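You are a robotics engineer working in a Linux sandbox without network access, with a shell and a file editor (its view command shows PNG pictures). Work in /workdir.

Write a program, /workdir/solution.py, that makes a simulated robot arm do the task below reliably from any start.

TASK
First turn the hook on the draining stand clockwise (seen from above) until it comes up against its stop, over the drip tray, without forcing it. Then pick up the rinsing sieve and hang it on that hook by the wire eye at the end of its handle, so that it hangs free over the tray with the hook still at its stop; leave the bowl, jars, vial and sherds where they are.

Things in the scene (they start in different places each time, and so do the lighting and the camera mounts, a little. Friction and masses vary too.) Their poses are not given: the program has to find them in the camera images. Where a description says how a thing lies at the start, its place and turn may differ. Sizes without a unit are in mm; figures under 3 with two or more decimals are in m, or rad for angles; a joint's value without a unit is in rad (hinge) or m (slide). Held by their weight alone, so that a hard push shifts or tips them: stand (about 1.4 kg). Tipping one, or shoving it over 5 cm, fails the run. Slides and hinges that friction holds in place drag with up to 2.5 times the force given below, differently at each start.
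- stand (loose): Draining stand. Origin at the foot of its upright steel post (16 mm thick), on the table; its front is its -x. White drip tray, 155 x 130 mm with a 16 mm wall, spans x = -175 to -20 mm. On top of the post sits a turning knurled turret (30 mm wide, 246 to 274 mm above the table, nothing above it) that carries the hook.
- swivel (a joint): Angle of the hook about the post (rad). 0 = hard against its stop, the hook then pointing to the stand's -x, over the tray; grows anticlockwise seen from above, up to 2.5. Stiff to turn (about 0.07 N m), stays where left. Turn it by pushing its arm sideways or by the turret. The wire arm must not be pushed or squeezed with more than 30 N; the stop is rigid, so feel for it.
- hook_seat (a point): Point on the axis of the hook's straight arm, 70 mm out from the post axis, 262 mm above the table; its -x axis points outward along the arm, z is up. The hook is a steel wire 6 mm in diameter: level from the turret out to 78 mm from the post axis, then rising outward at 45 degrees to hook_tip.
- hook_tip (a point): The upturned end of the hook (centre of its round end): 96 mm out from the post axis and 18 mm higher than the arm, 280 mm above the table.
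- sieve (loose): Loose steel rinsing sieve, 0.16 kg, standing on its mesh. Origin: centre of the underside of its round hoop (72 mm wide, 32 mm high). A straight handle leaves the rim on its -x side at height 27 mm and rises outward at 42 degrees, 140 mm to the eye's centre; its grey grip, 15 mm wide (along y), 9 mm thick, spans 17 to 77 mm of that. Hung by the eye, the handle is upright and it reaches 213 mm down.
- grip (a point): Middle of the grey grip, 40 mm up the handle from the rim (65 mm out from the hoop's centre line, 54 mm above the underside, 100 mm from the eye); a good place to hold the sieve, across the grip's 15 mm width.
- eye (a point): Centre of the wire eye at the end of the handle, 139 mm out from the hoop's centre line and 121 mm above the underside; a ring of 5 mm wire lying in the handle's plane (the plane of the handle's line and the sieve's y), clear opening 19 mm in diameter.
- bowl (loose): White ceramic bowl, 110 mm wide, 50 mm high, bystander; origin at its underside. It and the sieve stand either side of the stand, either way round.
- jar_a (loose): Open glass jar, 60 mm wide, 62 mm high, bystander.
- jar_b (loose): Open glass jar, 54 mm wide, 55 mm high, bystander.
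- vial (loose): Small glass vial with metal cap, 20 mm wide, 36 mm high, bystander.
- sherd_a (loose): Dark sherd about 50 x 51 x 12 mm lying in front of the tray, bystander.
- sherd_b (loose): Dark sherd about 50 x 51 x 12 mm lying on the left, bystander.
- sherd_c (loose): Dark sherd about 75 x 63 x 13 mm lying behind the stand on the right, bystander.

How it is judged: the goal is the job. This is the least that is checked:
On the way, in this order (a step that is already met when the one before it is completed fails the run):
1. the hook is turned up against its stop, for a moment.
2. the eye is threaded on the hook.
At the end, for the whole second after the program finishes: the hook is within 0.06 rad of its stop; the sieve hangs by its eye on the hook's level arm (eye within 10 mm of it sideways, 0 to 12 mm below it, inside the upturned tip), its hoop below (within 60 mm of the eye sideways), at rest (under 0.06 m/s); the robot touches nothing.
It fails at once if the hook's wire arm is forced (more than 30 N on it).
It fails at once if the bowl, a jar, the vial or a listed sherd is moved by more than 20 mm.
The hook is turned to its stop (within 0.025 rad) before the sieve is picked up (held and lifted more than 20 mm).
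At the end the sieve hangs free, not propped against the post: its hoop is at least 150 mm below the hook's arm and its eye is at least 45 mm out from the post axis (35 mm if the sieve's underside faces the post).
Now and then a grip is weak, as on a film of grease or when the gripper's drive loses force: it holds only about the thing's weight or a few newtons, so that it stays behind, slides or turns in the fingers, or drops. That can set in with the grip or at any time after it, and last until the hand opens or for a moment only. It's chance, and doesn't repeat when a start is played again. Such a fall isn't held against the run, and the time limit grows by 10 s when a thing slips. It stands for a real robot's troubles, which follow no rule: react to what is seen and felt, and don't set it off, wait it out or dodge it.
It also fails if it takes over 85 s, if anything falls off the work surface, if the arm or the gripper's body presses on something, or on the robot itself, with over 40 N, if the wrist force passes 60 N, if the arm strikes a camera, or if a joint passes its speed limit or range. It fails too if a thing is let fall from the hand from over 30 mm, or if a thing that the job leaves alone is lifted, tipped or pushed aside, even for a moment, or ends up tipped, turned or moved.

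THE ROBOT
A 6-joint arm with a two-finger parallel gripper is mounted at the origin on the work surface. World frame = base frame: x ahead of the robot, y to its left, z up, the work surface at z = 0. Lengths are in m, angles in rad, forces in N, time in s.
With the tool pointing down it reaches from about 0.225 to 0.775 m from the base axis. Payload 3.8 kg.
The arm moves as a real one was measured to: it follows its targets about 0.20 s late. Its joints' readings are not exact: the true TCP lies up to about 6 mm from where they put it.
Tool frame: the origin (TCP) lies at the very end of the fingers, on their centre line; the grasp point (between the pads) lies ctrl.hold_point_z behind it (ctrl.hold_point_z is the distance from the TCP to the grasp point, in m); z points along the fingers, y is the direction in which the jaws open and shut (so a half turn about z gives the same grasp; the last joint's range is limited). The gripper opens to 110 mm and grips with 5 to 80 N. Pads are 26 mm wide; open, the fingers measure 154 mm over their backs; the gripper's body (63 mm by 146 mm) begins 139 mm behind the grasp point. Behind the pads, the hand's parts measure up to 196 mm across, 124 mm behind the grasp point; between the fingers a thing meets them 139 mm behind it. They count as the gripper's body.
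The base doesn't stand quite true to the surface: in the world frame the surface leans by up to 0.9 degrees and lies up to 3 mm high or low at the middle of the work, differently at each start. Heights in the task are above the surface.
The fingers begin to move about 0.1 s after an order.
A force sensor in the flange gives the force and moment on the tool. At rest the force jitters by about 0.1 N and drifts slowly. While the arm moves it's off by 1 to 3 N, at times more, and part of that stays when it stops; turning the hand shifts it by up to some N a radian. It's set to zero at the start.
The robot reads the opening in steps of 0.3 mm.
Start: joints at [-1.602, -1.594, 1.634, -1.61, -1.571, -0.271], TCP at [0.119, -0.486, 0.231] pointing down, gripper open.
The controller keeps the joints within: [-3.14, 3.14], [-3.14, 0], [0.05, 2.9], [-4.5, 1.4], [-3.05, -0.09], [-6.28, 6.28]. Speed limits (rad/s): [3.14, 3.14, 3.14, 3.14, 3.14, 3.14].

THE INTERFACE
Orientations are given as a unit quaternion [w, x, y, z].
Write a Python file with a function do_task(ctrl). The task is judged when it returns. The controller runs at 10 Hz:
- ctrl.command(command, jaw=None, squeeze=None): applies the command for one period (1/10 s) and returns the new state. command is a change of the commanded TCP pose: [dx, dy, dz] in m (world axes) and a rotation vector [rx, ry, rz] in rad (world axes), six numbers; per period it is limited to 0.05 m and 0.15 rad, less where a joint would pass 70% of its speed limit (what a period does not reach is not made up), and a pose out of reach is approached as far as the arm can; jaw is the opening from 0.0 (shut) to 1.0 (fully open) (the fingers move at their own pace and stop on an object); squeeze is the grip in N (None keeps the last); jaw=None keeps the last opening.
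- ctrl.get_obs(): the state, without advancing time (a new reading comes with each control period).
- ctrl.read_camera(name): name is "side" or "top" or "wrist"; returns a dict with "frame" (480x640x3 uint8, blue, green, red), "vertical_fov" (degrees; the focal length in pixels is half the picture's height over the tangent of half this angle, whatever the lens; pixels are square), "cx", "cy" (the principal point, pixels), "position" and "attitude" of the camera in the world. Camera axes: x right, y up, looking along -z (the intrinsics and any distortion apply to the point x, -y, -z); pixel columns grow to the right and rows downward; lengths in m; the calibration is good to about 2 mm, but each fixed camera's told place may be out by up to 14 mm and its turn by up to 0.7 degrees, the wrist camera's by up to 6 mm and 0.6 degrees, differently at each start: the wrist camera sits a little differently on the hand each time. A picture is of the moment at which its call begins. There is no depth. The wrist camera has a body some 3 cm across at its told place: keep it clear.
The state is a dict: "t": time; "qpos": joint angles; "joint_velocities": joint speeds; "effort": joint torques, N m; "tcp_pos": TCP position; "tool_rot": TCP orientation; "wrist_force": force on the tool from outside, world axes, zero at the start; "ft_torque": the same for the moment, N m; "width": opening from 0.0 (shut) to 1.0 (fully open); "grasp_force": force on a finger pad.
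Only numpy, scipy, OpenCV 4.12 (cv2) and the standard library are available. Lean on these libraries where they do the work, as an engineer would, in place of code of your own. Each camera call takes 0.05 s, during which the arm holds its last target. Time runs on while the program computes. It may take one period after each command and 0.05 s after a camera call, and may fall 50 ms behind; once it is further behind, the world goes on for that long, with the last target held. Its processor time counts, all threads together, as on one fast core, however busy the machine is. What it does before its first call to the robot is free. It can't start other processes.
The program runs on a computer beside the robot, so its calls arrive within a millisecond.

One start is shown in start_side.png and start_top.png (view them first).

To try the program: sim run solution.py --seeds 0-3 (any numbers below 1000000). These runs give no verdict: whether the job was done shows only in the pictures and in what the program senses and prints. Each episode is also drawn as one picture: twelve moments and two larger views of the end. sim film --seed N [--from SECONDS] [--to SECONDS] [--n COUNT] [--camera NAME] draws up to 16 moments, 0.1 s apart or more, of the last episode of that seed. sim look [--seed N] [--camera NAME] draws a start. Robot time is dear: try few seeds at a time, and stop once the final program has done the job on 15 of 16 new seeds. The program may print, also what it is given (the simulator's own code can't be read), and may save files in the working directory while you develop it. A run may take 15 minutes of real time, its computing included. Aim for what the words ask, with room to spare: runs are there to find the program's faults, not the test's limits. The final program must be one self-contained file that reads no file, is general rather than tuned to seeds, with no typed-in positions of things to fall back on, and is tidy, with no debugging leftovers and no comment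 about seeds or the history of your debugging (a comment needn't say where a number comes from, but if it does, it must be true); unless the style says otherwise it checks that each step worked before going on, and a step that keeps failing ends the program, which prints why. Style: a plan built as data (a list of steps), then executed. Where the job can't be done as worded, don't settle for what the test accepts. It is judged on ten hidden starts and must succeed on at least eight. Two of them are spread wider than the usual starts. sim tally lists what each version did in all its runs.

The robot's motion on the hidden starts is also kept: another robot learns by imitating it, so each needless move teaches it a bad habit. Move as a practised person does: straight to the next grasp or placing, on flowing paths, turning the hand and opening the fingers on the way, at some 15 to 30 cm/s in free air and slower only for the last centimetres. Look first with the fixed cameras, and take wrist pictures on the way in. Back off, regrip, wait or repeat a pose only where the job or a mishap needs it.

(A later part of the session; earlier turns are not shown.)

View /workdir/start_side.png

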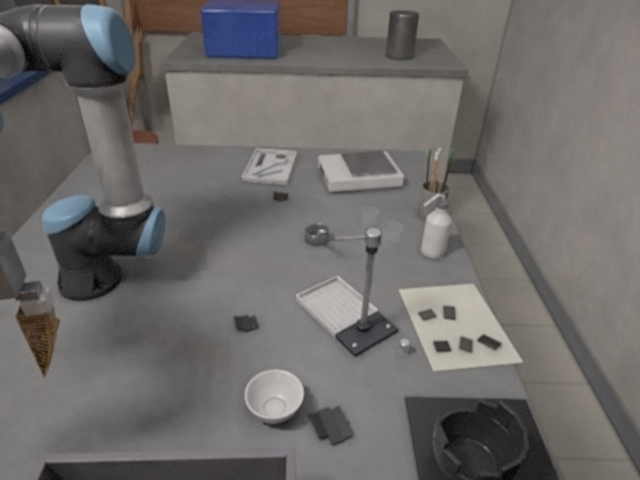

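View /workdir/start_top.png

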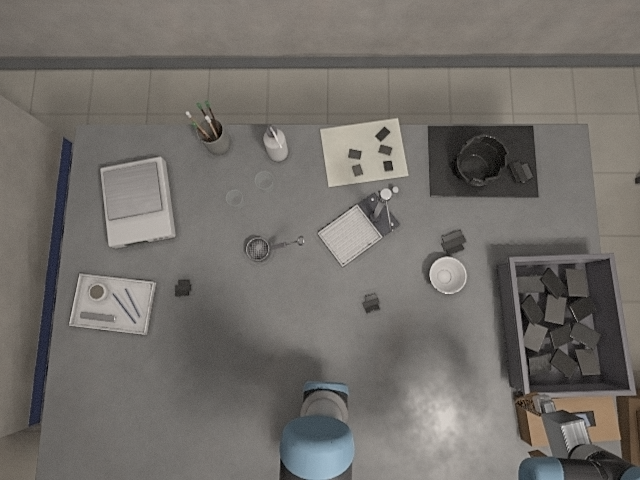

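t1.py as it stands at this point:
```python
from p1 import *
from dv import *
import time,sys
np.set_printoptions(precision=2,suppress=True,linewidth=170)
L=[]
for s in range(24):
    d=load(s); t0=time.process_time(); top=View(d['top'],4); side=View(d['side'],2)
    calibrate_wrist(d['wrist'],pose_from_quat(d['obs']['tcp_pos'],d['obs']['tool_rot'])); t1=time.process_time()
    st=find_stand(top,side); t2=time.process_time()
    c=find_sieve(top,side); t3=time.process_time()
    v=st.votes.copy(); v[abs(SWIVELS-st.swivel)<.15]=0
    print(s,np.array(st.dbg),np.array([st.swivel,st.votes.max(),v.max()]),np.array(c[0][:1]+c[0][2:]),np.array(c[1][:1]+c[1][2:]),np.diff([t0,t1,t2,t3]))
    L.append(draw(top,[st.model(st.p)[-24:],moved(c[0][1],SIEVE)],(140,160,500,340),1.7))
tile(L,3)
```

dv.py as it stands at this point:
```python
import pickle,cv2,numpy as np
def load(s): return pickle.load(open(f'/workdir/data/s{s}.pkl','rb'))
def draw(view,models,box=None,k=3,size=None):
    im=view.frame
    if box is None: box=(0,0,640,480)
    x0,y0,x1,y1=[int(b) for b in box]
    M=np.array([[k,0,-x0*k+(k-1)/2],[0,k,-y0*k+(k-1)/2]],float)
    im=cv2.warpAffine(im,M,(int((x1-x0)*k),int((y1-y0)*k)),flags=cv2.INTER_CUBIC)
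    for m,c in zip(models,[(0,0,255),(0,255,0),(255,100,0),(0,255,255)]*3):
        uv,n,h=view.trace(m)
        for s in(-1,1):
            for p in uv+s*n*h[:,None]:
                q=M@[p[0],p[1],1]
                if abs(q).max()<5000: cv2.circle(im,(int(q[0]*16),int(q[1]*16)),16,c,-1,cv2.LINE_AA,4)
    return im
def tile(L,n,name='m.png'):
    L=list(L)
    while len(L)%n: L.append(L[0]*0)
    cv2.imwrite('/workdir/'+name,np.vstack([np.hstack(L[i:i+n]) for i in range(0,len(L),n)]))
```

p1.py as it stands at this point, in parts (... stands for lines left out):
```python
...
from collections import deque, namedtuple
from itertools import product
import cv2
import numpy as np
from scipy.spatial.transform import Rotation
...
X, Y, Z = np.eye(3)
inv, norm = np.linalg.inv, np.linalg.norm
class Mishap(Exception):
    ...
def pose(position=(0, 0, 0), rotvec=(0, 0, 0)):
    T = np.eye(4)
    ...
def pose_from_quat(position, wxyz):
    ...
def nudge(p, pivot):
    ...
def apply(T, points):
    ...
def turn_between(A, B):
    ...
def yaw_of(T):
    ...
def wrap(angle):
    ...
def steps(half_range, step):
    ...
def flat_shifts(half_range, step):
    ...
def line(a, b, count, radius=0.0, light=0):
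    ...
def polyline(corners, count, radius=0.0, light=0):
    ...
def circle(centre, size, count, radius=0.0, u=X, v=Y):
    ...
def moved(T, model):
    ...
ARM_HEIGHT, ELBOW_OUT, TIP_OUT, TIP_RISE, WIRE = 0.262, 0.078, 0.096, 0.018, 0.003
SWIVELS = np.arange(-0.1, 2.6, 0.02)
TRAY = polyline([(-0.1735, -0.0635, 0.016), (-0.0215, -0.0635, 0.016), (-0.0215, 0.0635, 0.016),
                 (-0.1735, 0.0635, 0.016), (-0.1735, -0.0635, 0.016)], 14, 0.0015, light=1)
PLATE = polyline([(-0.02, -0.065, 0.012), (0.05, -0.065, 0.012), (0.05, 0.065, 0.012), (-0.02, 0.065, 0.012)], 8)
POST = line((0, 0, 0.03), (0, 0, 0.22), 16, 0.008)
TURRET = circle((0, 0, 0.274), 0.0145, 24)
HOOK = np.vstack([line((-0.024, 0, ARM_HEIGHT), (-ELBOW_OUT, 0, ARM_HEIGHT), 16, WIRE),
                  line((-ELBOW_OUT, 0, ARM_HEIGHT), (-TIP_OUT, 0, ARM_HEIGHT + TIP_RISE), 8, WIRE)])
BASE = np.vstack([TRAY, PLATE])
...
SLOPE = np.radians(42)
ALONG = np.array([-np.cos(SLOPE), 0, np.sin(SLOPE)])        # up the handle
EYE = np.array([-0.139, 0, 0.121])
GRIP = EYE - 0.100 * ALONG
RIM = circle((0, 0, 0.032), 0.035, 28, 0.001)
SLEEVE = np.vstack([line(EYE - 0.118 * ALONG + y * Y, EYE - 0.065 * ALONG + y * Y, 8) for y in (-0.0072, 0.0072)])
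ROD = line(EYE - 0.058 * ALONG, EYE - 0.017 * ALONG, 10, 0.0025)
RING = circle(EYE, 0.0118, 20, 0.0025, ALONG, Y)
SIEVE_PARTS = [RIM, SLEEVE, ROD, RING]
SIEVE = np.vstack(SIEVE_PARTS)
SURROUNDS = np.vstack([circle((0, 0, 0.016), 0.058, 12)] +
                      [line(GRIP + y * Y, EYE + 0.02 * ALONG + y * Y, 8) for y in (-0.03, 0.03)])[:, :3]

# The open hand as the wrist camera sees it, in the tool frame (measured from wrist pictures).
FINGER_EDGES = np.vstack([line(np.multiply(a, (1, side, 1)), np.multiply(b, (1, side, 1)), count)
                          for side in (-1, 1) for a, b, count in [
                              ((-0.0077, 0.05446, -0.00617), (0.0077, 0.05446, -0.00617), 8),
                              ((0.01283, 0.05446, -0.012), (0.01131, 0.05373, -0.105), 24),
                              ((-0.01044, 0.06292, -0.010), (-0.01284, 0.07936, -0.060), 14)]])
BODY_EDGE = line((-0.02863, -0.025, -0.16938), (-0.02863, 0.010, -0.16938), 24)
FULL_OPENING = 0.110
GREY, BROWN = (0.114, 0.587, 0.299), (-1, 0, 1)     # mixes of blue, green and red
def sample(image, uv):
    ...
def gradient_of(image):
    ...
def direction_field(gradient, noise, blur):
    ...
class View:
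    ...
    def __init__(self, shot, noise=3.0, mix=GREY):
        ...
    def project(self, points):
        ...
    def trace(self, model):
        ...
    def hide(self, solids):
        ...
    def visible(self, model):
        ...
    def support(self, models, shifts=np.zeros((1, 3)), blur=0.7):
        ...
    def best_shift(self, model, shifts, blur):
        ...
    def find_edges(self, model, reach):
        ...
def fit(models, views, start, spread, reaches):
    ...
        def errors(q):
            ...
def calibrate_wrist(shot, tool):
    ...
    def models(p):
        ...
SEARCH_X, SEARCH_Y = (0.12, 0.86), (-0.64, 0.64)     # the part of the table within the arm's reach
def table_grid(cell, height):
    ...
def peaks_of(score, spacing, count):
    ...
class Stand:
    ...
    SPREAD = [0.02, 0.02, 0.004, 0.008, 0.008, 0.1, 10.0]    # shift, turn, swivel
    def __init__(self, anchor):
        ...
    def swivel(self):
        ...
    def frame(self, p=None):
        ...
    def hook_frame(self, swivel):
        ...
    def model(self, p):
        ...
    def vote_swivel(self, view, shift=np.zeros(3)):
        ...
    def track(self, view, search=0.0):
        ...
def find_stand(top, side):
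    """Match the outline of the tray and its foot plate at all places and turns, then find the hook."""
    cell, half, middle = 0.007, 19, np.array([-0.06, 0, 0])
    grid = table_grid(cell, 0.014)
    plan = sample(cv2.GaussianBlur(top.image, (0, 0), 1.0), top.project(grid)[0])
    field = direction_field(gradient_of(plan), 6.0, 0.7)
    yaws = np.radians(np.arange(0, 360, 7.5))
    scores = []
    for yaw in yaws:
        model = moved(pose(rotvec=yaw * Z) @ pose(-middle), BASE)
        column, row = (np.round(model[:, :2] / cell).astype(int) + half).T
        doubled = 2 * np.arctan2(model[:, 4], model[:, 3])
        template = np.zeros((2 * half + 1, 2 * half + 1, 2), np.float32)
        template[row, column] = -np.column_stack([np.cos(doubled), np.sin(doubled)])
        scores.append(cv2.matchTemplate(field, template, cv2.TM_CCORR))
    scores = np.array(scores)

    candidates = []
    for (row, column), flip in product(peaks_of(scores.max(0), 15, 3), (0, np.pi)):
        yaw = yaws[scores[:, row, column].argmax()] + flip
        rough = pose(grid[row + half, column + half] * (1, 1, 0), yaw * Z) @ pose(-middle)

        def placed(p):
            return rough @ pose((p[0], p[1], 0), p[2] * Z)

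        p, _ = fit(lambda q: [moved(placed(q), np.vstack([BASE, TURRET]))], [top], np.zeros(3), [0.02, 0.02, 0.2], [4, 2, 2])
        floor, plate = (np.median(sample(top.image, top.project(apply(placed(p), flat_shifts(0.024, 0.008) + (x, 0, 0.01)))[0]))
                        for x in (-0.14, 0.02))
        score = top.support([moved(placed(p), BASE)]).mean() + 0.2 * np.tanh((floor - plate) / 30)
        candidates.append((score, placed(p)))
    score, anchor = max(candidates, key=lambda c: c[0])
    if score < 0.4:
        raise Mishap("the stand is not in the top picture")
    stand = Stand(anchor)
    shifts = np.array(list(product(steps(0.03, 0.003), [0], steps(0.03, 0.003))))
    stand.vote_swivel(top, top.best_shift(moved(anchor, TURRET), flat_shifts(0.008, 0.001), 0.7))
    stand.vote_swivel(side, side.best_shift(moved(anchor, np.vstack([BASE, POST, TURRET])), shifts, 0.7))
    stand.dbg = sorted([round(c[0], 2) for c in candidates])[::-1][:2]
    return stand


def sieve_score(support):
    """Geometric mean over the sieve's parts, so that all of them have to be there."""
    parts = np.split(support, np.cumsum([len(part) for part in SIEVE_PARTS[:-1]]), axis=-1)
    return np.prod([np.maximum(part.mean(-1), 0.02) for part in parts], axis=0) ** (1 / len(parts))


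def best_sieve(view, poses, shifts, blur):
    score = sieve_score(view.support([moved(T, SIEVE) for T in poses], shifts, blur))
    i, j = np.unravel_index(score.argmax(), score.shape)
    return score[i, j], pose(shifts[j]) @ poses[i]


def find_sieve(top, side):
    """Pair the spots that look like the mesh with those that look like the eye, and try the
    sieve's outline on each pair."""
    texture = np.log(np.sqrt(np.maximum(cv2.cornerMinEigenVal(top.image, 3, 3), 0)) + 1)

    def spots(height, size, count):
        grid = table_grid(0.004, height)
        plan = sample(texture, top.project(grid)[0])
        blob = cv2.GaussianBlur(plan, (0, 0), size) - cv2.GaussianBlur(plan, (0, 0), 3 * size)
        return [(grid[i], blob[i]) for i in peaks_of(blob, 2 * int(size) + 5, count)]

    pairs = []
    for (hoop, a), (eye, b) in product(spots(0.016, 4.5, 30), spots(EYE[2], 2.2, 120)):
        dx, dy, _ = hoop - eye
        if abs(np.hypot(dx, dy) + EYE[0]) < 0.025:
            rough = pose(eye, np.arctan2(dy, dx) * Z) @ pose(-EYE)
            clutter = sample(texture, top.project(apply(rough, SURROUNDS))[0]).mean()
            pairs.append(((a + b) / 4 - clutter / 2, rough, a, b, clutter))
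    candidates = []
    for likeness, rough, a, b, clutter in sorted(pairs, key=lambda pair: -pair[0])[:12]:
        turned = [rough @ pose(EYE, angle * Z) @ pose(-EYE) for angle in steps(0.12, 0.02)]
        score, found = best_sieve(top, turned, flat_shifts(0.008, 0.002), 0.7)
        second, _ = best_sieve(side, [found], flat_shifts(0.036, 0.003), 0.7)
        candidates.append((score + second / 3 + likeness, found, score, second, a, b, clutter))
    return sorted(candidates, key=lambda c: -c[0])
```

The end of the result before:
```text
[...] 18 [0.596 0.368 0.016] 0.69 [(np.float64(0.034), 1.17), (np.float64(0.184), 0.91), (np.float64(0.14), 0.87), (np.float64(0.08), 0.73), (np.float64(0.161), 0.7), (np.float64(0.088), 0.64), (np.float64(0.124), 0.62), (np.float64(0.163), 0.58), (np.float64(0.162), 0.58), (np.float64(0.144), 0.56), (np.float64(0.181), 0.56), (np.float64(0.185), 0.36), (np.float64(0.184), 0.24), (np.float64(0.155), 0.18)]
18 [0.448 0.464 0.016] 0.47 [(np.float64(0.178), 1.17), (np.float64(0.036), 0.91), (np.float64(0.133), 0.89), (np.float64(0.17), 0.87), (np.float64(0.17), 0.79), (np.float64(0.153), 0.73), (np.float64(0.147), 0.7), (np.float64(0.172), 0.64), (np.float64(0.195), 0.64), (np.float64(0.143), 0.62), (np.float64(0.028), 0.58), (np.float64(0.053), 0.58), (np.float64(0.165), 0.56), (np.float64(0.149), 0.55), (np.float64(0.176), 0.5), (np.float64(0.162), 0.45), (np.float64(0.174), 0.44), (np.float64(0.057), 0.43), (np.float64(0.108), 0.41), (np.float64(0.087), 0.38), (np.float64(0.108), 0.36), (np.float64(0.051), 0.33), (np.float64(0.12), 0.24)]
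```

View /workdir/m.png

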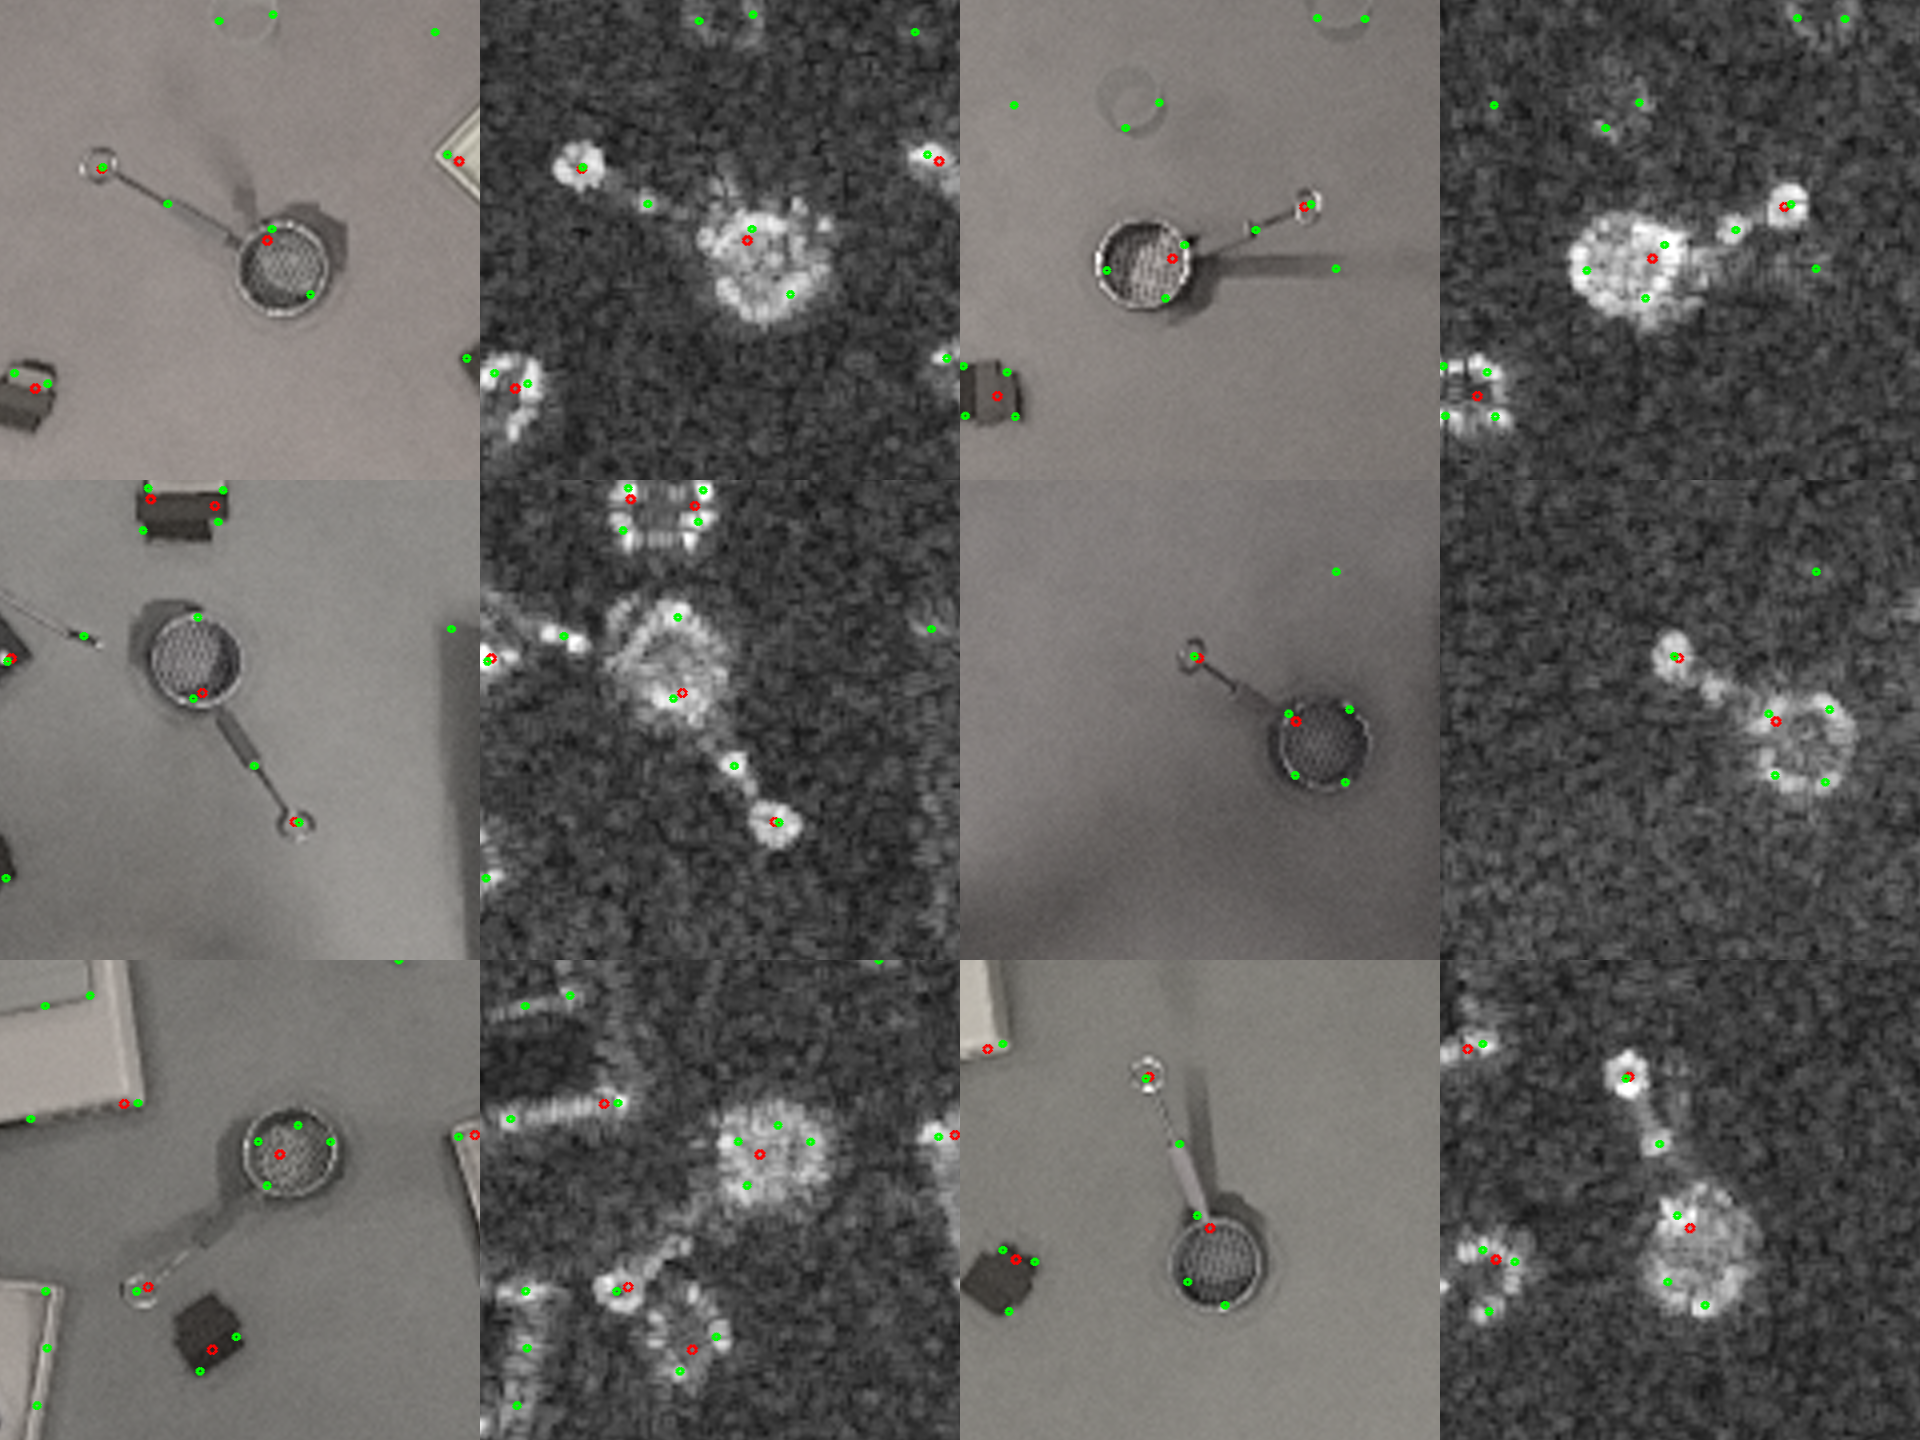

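```bash
cd /workdir; python3 - <<'E'
s=open('p1.py').read()
i=s.index('def sieve_score')
s=s[:i]+'''def best_sieve(view, poses, shifts, blur):
    """The pose and shift at which the sieve's outline has most support, and that support."""
    score = view.support([moved(T, SIEVE) for T in poses], shifts, blur).mean(-1)
    i, j = np.unravel_index(score.argmax(), score.shape)
    return score[i, j], pose(shifts[j]) @ poses[i]


def find_sieve(top, side):
    """The eye shows as a small spot of texture and the mesh as a filled disc of it: look for
    a disc at the right distance from each spot, and try the sieve's outline on the best pairs."""
    texture = np.log(np.sqrt(np.maximum(cv2.cornerMinEigenVal(top.image, 3, 3), 0)) + 1)
    grid = table_grid(0.004, EYE[2])
    plan = sample(texture, top.project(grid)[0])
    spot = cv2.GaussianBlur(plan, (0, 0), 2.2) - cv2.GaussianBlur(plan, (0, 0), 6.6)
    busy = np.clip((cv2.GaussianBlur(texture, (0, 0), 1.0) - np.median(texture) - 0.2) / 0.6, 0, 1)
    turns = [pose(rotvec=yaw * Z) @ pose(-EYE) for yaw in np.radians(np.arange(0, 360, 3))]
    probes = np.array([apply(T, np.vstack([MESH_PROBES, CLEAR_PROBES])) for T in turns])
    pairs = []
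    for index in peaks_of(spot, 9, 60):
        values = sample(busy, top.project(probes + grid[index])[0])
        disc = values[:, :len(MESH_PROBES)].mean(1) - values[:, len(MESH_PROBES):].mean(1)
        pairs.append((disc.max() + min(spot[index], 1) / 3, pose(grid[index]) @ turns[disc.argmax()]))
    candidates = []
    for likeness, rough in sorted(pairs, key=lambda pair: -pair[0])[:8]:
        turned = [rough @ nudge(np.r_[0, 0, 0, angle * Z], EYE) for angle in steps(0.12, 0.02)]
        score, found = best_sieve(top, turned, flat_shifts(0.008, 0.002), 0.7)
        second, _ = best_sieve(side, [found], flat_shifts(0.036, 0.003), 0.7)
        candidates.append((score + second / 2 + likeness, found, score, second, likeness))
    return sorted(candidates, key=lambda c: -c[0])
'''
a=s.index('SIEVE_PARTS = ');b=s.index('# The open hand')
s=s[:a]+'''SIEVE = np.vstack([RIM, SLEEVE, ROD, RING])
MESH_PROBES = np.vstack([circle((0, 0, 0.02), size, count) for size, count in [(0.008, 4), (0.02, 8), (0.031, 12)]])[:, :3]
CLEAR_PROBES = np.vstack([circle((0, 0, 0.016), 0.054, 14)] +
                         [line(GRIP + y * Y, EYE + 0.02 * ALONG + y * Y, 5) for y in (-0.028, 0.028)])[:, :3]

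'''+s[b:]
open('p1.py','w').write(s)
E
OMP_NUM_THREADS=1 python3 t1.py | cut -d']' -f3-
```

View /workdir/m.png

```text
 [1.98 0.53 0.63 1.14] [1.45 0.33 0.33 0.96] [0.04 0.16 0.13]
 [1.88 0.49 0.53 1.13] [1.48 0.19 0.53 1.02] [0.03 0.15 0.11]
 [1.57 0.36 0.22 1.1 ] [1.32 0.32 0.42 0.79] [0.02 0.15 0.14]
 [1.77 0.33 0.6  1.15] [1.3  0.29 0.26 0.89] [0.04 0.19 0.16]
 [1.85 0.49 0.48 1.12] [1.36 0.2  0.26 1.04] [0.04 0.19 0.15]
 [1.83 0.43 0.52 1.15] [1.21 0.29 0.36 0.74] [0.04 0.21 0.19]
 [1.72 0.4  0.25 1.19] [1.43 0.29 0.16 1.05] [0.03 0.17 0.15]
 [1.93 0.6  0.39 1.13] [1.35 0.24 0.18 1.02] [0.04 0.18 0.15]
 [1.89 0.55 0.42 1.13] [1.29 0.19 0.27 0.97] [0.03 0.17 0.13]
 [1.89 0.5  0.57 1.11] [1.48 0.19 0.51 1.03] [0.03 0.2  0.17]
 [1.77 0.37 0.58 1.11] [1.31 0.26 0.39 0.85] [0.03 0.22 0.16]
 [1.82 0.45 0.42 1.17] [1.24 0.26 0.4  0.78] [0.04 0.2  0.16]
 [1.54 0.36 0.19 1.09] [1.44 0.24 0.16 1.11] [0.04 0.21 0.16]
 [2.03 0.49 0.69 1.19] [1.28 0.3  0.38 0.79] [0.03 0.18 0.15]
 [1.99 0.59 0.48 1.16] [1.35 0.17 0.51 0.92] [0.03 0.18 0.14]
 [1.93 0.58 0.41 1.15] [1.13 0.13 0.25 0.87] [0.03 0.15 0.13]
 [1.69 0.4  0.24 1.17] [1.31 0.28 0.36 0.85] [0.03 0.2  0.15]
 [1.97 0.55 0.62 1.11] [1.22 0.3  0.32 0.76] [0.03 0.19 0.15]
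 [1.83 0.42 0.51 1.16] [1.35 0.25 0.48 0.86] [0.03 0.19 0.15]
 [1.82 0.44 0.35 1.2 ] [1.36 0.21 0.37 0.97] [0.04 0.19 0.21]
 [1.75 0.4  0.31 1.19] [1.25 0.2  0.11 1.  ] [0.03 0.19 0.15]
 [1.94 0.56 0.36 1.2 ] [1.41 0.33 0.25 0.96] [0.04 0.18 0.11]
 [1.88 0.5  0.48 1.14] [1.45 0.26 0.27 1.05] [0.03 0.17 0.14]
 [1.84 0.42 0.39 1.23] [1.5  0.27 0.21 1.12] [0.03 0.19 0.19]
```

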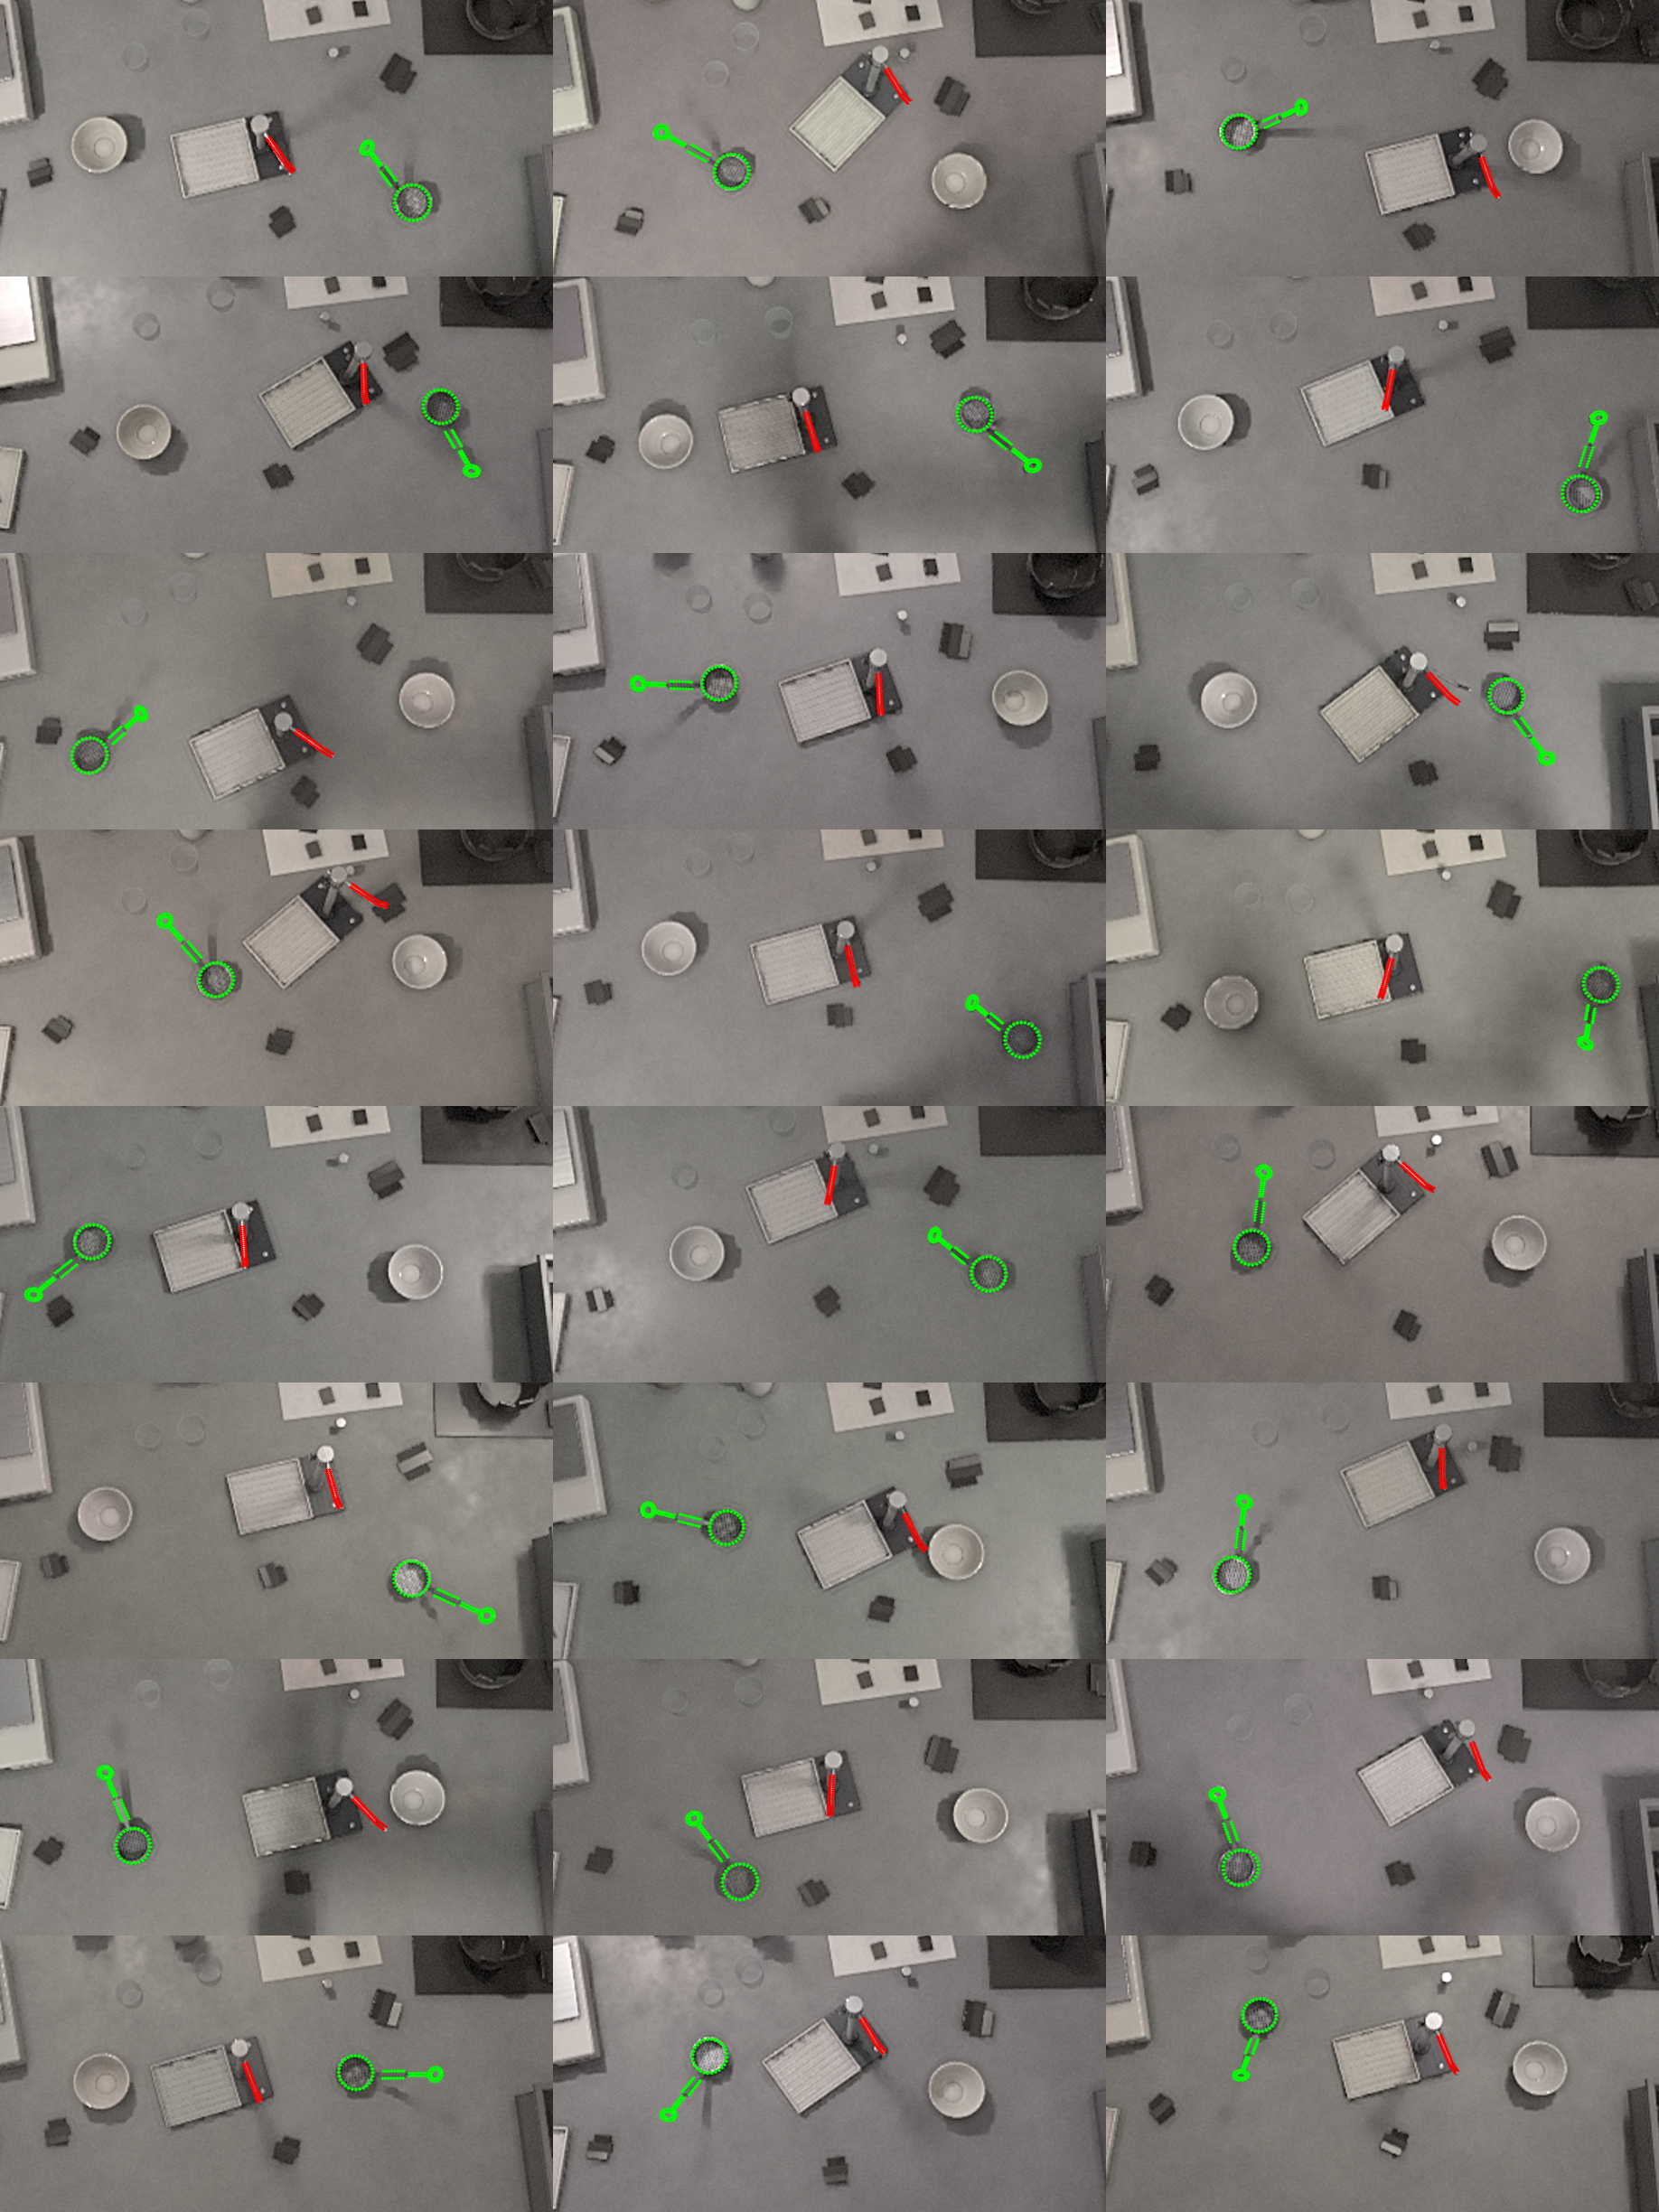

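```bash
cd /workdir; python3 - <<'E'
s=open('p1.py').read()
s=s.replace("    stand.dbg = sorted([round(c[0], 2) for c in candidates])[::-1][:2]\n","")
s=s.replace("""        candidates.append((score + second / 2 + likeness, found, score, second, likeness))
    return sorted(candidates, key=lambda c: -c[0])
""","""        candidates.append((1.5 * score + second / 2 + likeness, found))
    return [found for _, found in sorted(candidates, key=lambda c: -c[0])]
""")
open('p1.py','w').write(s)
E
cat > p2.py <<'E'


# ---------------------------------------------------------------- the arm

PERIOD = 0.1
TURN_RATE, JOINT_RATE = 1.35, 1.8       # rad/s, both under the controller's limits
FAST, STEADY, CAREFUL, CREEP = 0.28, 0.14, 0.05, 0.016      # m/s
LINKS = [pose((a, 0, d), twist * X) for a, d, twist in [      # Denavit-Hartenberg rows, ending at the TCP
    (0, 0.1625, np.pi / 2), (-0.425, 0, 0), (-0.3922, 0, 0), (0, 0.1333, np.pi / 2), (0, 0.0997, -np.pi / 2), (0, 0.3408, 0)]]
DOWN = pose(rotvec=np.pi * X)


def hand_pose(way):
    """Tool pose for a waypoint: x, y, z, then yaw, tilt and roll from pointing straight down."""
    return pose(way[:3], Rotation.from_euler("ZYX", way[3:]).as_rotvec()) @ DOWN


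def waypoint(tool, near_yaw):
    """Waypoint for a tool pose, with its yaw wound to the nearest of near_yaw."""
    yaw, tilt, roll = Rotation.from_matrix((tool @ DOWN)[:3, :3]).as_euler("ZYX")
    return np.r_[tool[:3, 3], near_yaw + wrap(yaw - near_yaw), tilt, roll]


def kinematics(joints):
    """Tool pose and Jacobian."""
    T, frames = pose(rotvec=np.pi * Z), []
    for angle, link in zip(joints, LINKS):
        frames.append(T)
        T = T @ pose(rotvec=angle * Z) @ link
    axes, origins = np.array(frames)[:, :3, 2], np.array(frames)[:, :3, 3]
    return T @ pose(rotvec=np.pi / 2 * Z), np.vstack([np.cross(axes, T[:3, 3] - origins).T, axes.T])


def change(A, B):
    return np.r_[B[:3, 3] - A[:3, 3], turn_between(A, B)]


def joint_change(jacobian, twist):
    return jacobian.T @ np.linalg.solve(jacobian @ jacobian.T + 1e-5 * np.eye(6), twist)


def hand_solids(opening):
    """The fingers, their carriers and the body as convex solids in the tool frame."""
    def slab(half_x, profile):
        return np.array([(x, y, z) for x in (-half_x, half_x) for y, z in profile])

    gap = opening / 2
    finger = slab(0.0135, [(gap, -0.004), (gap + 0.008, -0.004), (gap + 0.026, -0.06), (gap + 0.04, -0.125), (gap - 0.001, -0.125)])
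    carrier = slab(0.016, [(gap + 0.005, -0.12), (gap + 0.045, -0.12), (gap + 0.045, -0.17), (gap + 0.005, -0.17)])
    body = slab(0.029, [(-0.073, -0.169), (0.073, -0.169), (0.073, -0.2), (-0.073, -0.2)])
    return [finger, finger * (1, -1, 1), carrier, carrier * (1, -1, 1), body]


class Arm:
    """A lead point runs along a route, and the arm is sent its running mean, which rounds the
    corners and the changes of speed. The mean carries over, so one route flows into the next."""

    def __init__(self, ctrl):
        self.ctrl, self.state = ctrl, ctrl.get_obs()
        self.jaw = self.squeeze = self.camera = None
        self.ticks = 0
        self.sent = self.tool
        self.lead = waypoint(self.tool, yaw_of(self.tool))
        self.halt()

    @property
    def tool(self):
        return pose_from_quat(self.state["tcp_pos"], self.state["tool_rot"])

    @property
    def opening(self):
        return self.state["width"] * FULL_OPENING

    def set_jaw(self, opening, squeeze=None):
        self.jaw, self.squeeze = opening / FULL_OPENING, squeeze

    def halt(self):
        """Drop the part of the route that the arm has not yet covered."""
        self.lead = waypoint(self.tool, self.lead[3])
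        self.joints = np.array(self.state["qpos"])
        self.recent = deque([self.lead] * 4, maxlen=4)

    def tick(self):
        self.recent.append(self.lead)
        target = hand_pose(np.mean(self.recent, axis=0))
        step = change(self.sent, target)
        step /= max(1, norm(step[:3]) / 0.048, norm(step[3:]) / 0.145)
        self.sent = pose(self.sent[:3, 3] + step[:3], step[3:]) @ pose(rotvec=Rotation.from_matrix(self.sent[:3, :3]).as_rotvec())
        self.state = self.ctrl.command(step, jaw=self.jaw, squeeze=self.squeeze)
        self.ticks += 1

    def advance(self, goal, speed, budget):
        """Move the lead towards goal for at most budget seconds; returns the time it needs in all."""
        here, jacobian = kinematics(self.joints)
        self.joints = self.joints + joint_change(jacobian, change(here, hand_pose(self.lead)))
        twist = change(hand_pose(self.lead), hand_pose(self.lead + 0.01 * (goal - self.lead))) / 0.01
        need = max(norm(twist[:3]) / speed, norm(twist[3:]) / TURN_RATE,
                   np.abs(joint_change(jacobian, twist)).max() / JOINT_RATE, 1e-9)
        self.lead = self.lead + min(1, budget / need) * (goal - self.lead)
        return need

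    def follow(self, route, watch=lambda: False, within=None):
        """Follow route(), a list of (waypoint, speed) that is asked for anew in every period.
        With within, go on until the arm is that near its end. Returns True if watch() stopped it."""
        leg, waited = 0, 0
        while True:
            legs, budget = route(), PERIOD
            while budget > 0 and leg < len(legs):
                budget -= self.advance(*legs[leg], budget)
                leg += budget >= 0
            if budget == PERIOD:
                self.advance(*legs[-1], budget)
                waited += 1
            self.tick()
            if watch():
                return True
            if leg == len(legs) and (within is None or norm(self.state["tcp_pos"] - legs[-1][0][:3]) < within):
                return False
            if waited == 10:        # at rest but not there: the controller has cut a command short
                self.sent = self.tool
            if waited > 20:
                raise Mishap("the arm does not get to its goal")

    def move(self, legs, **options):
        return self.follow(lambda: legs, **options)

    def wait_for(self, condition, seconds):
        for _ in range(round(seconds / PERIOD)):
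            self.tick()
            if condition():
                return True
        return False

    def look(self):
        """A wrist picture, with the hand masked out, and the tool's pose at that moment."""
        self.state = self.ctrl.get_obs()
        view, tool = View(self.ctrl.read_camera("wrist"), noise=2.0), self.tool
        view.camera = tool @ self.camera
        view.hide([apply(tool, solid) for solid in hand_solids(self.opening)])
        return view, tool

    def would_see(self, points):
        """Whether most of these points are in the wrist camera's field, above the gripper's body."""
        local = apply(inv(self.tool @ self.camera), points)
        slope = local[:, :2] / np.maximum(local[:, 2:], 1e-3)
        return np.mean((np.abs(slope[:, 0]) < 0.9) & (slope[:, 1] > -0.66) & (slope[:, 1] < 0.45)) > 0.7


# ---------------------------------------------------------------- the steps

HOVER = 0.062           # height of the fingertips over the hook's arm when passing above the stand
PUSH_OUT, PUSH_DEPTH, STRADDLE = 0.075, -0.016, 0.036
OPEN_FOR_SIEVE, SQUEEZE = 0.050, 45
HANGING_TILT = np.radians(51)
# The eye's way on to the hook: out from the post, above the arm, the sieve's tilt, speed.
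APPROACH = [(0.150, 0.052, np.radians(24), FAST), (0.122, 0.043, np.radians(28), STEADY), (0.110, 0.032, np.radians(30), 0.07)]
THREAD = [(0.096, 0.018, np.radians(32), CAREFUL), (0.079, 0.001, np.radians(38), CAREFUL),
          (0.071, 0.000, np.radians(45), CAREFUL), (0.063, -0.001, HANGING_TILT, CAREFUL)]


def distance_to_segment(points, a, b):
    along = np.clip((points - a) @ (b - a) / ((b - a) @ (b - a)), 0, 1)
    return norm(points - a - along[..., None] * (b - a), axis=-1)


class Job:
    """What is known of the scene, and the steps of the plan."""

    def __init__(self, ctrl):
        self.ctrl, self.arm = ctrl, Arm(ctrl)
        self.stand = None
        self.sieve = None       # its pose in the world, while it is not held
        self.held = None        # its pose in the tool frame, while it is
        self.sightings = 0

    def survey(self):
        top, side = View(self.ctrl.read_camera("top"), 4.0), View(self.ctrl.read_camera("side"), 2.0)
        self.arm.camera = calibrate_wrist(self.ctrl.read_camera("wrist"), self.arm.tool)
        self.stand = find_stand(top, side)
        self.sieve = find_sieve(top, side)[0]

    # ---- turning the hook

    def over_hook(self, swivel, height, aside=0.0):
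        """Waypoint with the hook's wire running between the pads, aside from their middle. The hand is
        skewed a little, so that a pad meets the wire with its outer edge, where the push is lightest."""
        frame = self.stand.hook_frame(swivel)
        yaw = self.front_yaw + wrap(yaw_of(self.stand.hook_frame(0)) - self.front_yaw) + swivel - 0.06
        return np.r_[apply(frame, (PUSH_OUT, -aside, height)), yaw, 0, 0]

    def straddle_hook(self):
        arm, stand = self.arm, self.stand
        self.front_yaw = yaw_of(stand.hook_frame(0)) % (2 * np.pi)
        self.sightings = 0

        def watch():
            if arm.ticks % 2 == 0 and arm.would_see(stand.model(stand.p)[:, :3]) and arm.tool[2, 3] > ARM_HEIGHT + 0.01:
                view, _ = arm.look()
                stand.track(view, 0.008 if self.sightings else 0.028)
                stand.vote_swivel(view)
                self.sightings += stand.track(view)

        def route():
            above = self.over_hook(stand.swivel, HOVER)
            back = start[:3] - above[:3]
            return [(above + np.r_[0.06 * back[:2] / max(norm(back), 0.06), 0.005, 0, 0, 0], FAST), (above, 0.18)]

        start = arm.lead
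        arm.set_jaw(STRADDLE)
        arm.follow(route, watch)
        if not self.sightings:
            arm.wait_for(lambda: watch() or self.sightings > 1, 1.5)
        if not self.sightings:
            raise Mishap("the wrist camera does not see the hook")
        arm.follow(lambda: [(self.over_hook(stand.swivel, 0.035), 0.08), (self.over_hook(stand.swivel, PUSH_DEPTH), 0.11)], watch)

    def push_hook_to_stop(self):
        arm, stand = self.arm, self.stand
        touching = STRADDLE / 2 - WIRE - 0.001
        pushes = []

        def feel():
            pushes.append(arm.state["ft_torque"] @ arm.tool[:3, 0])
            return False

        angles = np.linspace(stand.swivel, min(0.13, stand.swivel), 12)
        arm.move([(self.over_hook(angle, PUSH_DEPTH, touching), 0.11) for angle in angles], watch=feel)
        arm.move([(self.over_hook(angle, PUSH_DEPTH, touching), CREEP) for angle in (0.05, -0.045)], watch=feel, within=0.001)
        arm.halt()
        arm.move([(self.over_hook(0, PUSH_DEPTH + 0.004, touching - 0.007), CAREFUL), (self.over_hook(0, HOVER), STEADY)])
        stand.p[6] = 0
        view, _ = arm.look()
        seen = stand.track(view, 0.008)
        print("swivel", stand.swivel, seen)

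    # ---- picking up the sieve

    def grasp_pose(self):
        return self.sieve @ pose(GRIP) @ DOWN @ pose(self.ctrl.hold_point_z * Z)

    def reach_for_sieve(self):
        arm = self.arm
        anchor, p = self.sieve, np.zeros(6)
        self.sightings = 0

        def watch():
            nonlocal p
            if arm.ticks % 2 == 0 and arm.would_see(apply(self.sieve, SIEVE[:, :3])) and arm.tool[2, 3] > 0.06 \
                    and norm(arm.tool[:2, 3] - self.sieve[:2, 3]) < 0.16:
                view, _ = arm.look()
                size = 0.008 if self.sightings else 0.03
                turned = [self.sieve @ nudge(np.r_[0, 0, 0, angle * Z], GRIP) for angle in steps(4 * size, 0.04)]
                _, rough = best_sieve(view, turned, flat_shifts(size, size / 7), 1.5)
                relative = inv(anchor) @ rough
                start = np.r_[apply(relative, GRIP) - GRIP, turn_between(np.eye(4), relative)]
                q, matched = fit(lambda q: [moved(anchor @ nudge(q, GRIP), SIEVE)], [view], start,
                                 [0.02, 0.02, 0.004, 0.012, 0.012, 0.2], [4, 2, 2])
                if matched.mean() > 0.5:
                    p, self.sieve = q, anchor @ nudge(q, GRIP)
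                    self.sightings += 1

        def above(height):
            way = waypoint(self.grasp_pose(), yaw)
            return np.r_[way[:3] + height * Z, way[3], 0, 0]

        yaw = self.front_yaw + wrap(yaw_of(self.sieve) - self.front_yaw)
        hook = self.stand.hook_frame(0)
        line_out = np.linspace(arm.lead, above(0.13), 40)
        near = distance_to_segment(line_out[:, :2], hook[:2, 3], apply(hook, TIP_OUT * X)[:2]) < 0.08
        leave = [(np.r_[way[:2], arm.lead[2], way[3:]], FAST) for way in line_out[near][-1:]]
        arm.set_jaw(OPEN_FOR_SIEVE)
        arm.follow(lambda: leave + [(above(0.13), FAST)], watch)
        if not self.sightings:
            arm.wait_for(lambda: watch() or self.sightings, 1.0)
        if not self.sightings:
            raise Mishap("the wrist camera does not see the sieve")
        arm.follow(lambda: [(above(0.04), 0.18), (above(0), 0.09)], watch, within=0.004)

    def grip_sieve(self):
        arm = self.arm
        arm.set_jaw(0, SQUEEZE)
        arm.wait_for(lambda: arm.state["grasp_force"] > SQUEEZE / 2, 1.5)
        if not 0.011 < arm.opening < 0.019:
            raise Mishap(f"the fingers closed to {1000 * arm.opening:.0f} mm, not on the sieve's grip")
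        self.held = inv(arm.tool) @ self.sieve
        self.gripped = self.held.copy()
        self.slip = np.zeros(6)

    # ---- hanging it up

    def check_hold(self):
        view, tool = self.arm.look()
        q, matched = fit(lambda q: [moved(tool @ self.gripped @ nudge(q, GRIP), SIEVE[len(RIM):])], [view], self.slip,
                         [0.001, 0.002, 0.001, 0.02, 0.02, 0.02], [6, 3, 2])
        self.slip, self.held = q, self.gripped @ nudge(q, GRIP)
        print("hold", round(self.arm.state["t"], 2), (q * 1000).round(1), matched.mean().round(2), apply(self.held, EYE).round(4))
        return view, tool

    def eye_at(self, out, up, tilt):
        """Waypoint that puts the held sieve's eye at this place by the hook."""
        sieve = self.stand.hook_frame(self.stand.swivel) @ pose((out, 0, up), tilt * Y) @ pose(-EYE)
        return waypoint(sieve @ inv(self.held), self.front_yaw)

    def watch_hook_and_eye(self):
        arm, stand = self.arm, self.stand
        if arm.ticks % 2 == 0:
            view, tool = self.check_hold()
            if arm.would_see(stand.model(stand.p)[-len(HOOK):, :3]):
                mask_sieve(view, tool @ self.held)
                seen = stand.track(view, 0.008 if self.sightings else 0.012)
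                self.sightings += seen
                print("stand", seen, (stand.p * 1000).round(1), apply(stand.hook_frame(stand.swivel), (TIP_OUT, 0, TIP_RISE)).round(4))

    def carry_to_hook(self):
        arm = self.arm
        self.sightings = 0
        start, goal = arm.lead.copy(), self.eye_at(*APPROACH[0][:3])
        centre = apply(self.stand.hook_frame(0), 0.03 * X)[:2]
        path = np.array([start[:2], *detour(start[:2], goal[:2], centre, 0.165), goal[:2]])
        run = np.cumsum(np.r_[0, norm(np.diff(path, axis=0), axis=1)])
        legs = [(start + np.r_[0.03 * Z, 0, 0, 0], STEADY)]
        for share in np.linspace(0, 1, 13)[1:-1]:
            x, y = (np.interp(share * run[-1], run, column) for column in path.T)
            z = np.interp(share, [0, 0.1, 0.4, 1], [start[2], start[2] + 0.085, goal[2] - 0.04, goal[2]])
            tilt = np.interp(share, [0.5, 1], [0, 1]) * goal[4:]
            legs.append((np.r_[x, y, z, start[3] + min(1, share / 0.85) * (goal[3] - start[3]), tilt], FAST))
        arm.move(legs, watch=lambda: arm.ticks % 3 == 0 and self.check_hold() and False)
        arm.follow(lambda: [(self.eye_at(*place), speed) for *place, speed in APPROACH], self.watch_hook_and_eye)

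    def thread_eye(self):
        arm = self.arm
        arm.follow(lambda: [(self.eye_at(*place), speed) for *place, speed in THREAD], self.watch_hook_and_eye)
        base = arm.state["wrist_force"][2]
        arm.move([(self.eye_at(0.063, -0.010, HANGING_TILT), 0.012)], watch=lambda: arm.state["wrist_force"][2] - base > 3, within=0.001)
        print("down", apply(inv(self.stand.hook_frame(self.stand.swivel)) @ arm.tool @ self.held, EYE))
        arm.halt()

    def release(self):
        arm = self.arm
        arm.set_jaw(0.045)
        arm.wait_for(lambda: arm.opening > 0.028, 1.0)
        away = waypoint(arm.tool @ pose(-0.08 * Z), arm.lead[3])
        arm.move([(away, STEADY)], within=0.01)
        for _ in range(5):
            arm.look()
            self.ctrl.read_camera("side")
            arm.tick()


def mask_sieve(view, sieve):
    """Hide the held sieve in a wrist picture."""
    uv, _, half = view.trace(moved(sieve, np.vstack([SLEEVE, ROD, RING])))
    for centre, radius in zip(uv.astype(int), half.astype(int)):
        cv2.circle(view.clear, tuple(centre), int(radius) + 3, 0, -1)
    view.hide([apply(sieve, np.vstack([RIM[:, :3], RIM[:, :3] * (1, 1, 0)])), apply(sieve, SLEEVE[:, :3])])


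def detour(start, goal, centre, radius):
    """Points that lead from start to goal round a circle, on its side towards the robot."""
    facing = np.arctan2(*-centre[::-1])
    first, last = (facing + wrap(np.arctan2(*(end - centre)[::-1]) - facing) for end in (start, goal))
    sense = np.sign(last - first)
    first += sense * np.arccos(min(1, radius / norm(start - centre)))
    last -= sense * np.arccos(min(1, radius / norm(goal - centre)))
    angles = np.linspace(first, last, 8) if sense * (last - first) > 0 else []
    return [centre + radius * np.array([np.cos(a), np.sin(a)]) for a in angles]


def do_task(ctrl):
    job = Job(ctrl)
    for step in (Job.survey, Job.straddle_hook, Job.push_hook_to_stop, Job.reach_for_sieve, Job.grip_sieve,
                 Job.carry_to_hook, Job.thread_eye, Job.release):
        print(step.__name__, round(job.arm.state["t"], 2))
        step(job)
E
cat > tail.py <<'E'

_task=do_task
def do_task(c):
    import traceback
    np.set_printoptions(suppress=True,linewidth=170)
    c=Rec(c); c.first=c.get_obs()
    try: _task(c)
    except Exception: print(traceback.format_exc())
    for n in ('side','top','wrist'): c.read_camera(n)
    c.save()
E
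cat p1.py p2.py > solution.py; python3 - <<'E'
from solution import *
from dv import *
o=load(0)['obs']; print(kinematics(o['qpos'])[0]-pose_from_quat(o['tcp_pos'],o['tool_rot']))
E
```

```text
[[ 6.10622664e-16 -3.33066907e-16  1.81008823e-16 -6.96496192e-04]
 [ 0.00000000e+00 -4.44089210e-16  8.29922882e-18  1.22151138e-04]
 [-3.48215245e-17  1.78214250e-16  4.44089210e-16 -7.89864532e-06]
 [ 0.00000000e+00  0.00000000e+00  0.00000000e+00  0.00000000e+00]]
```

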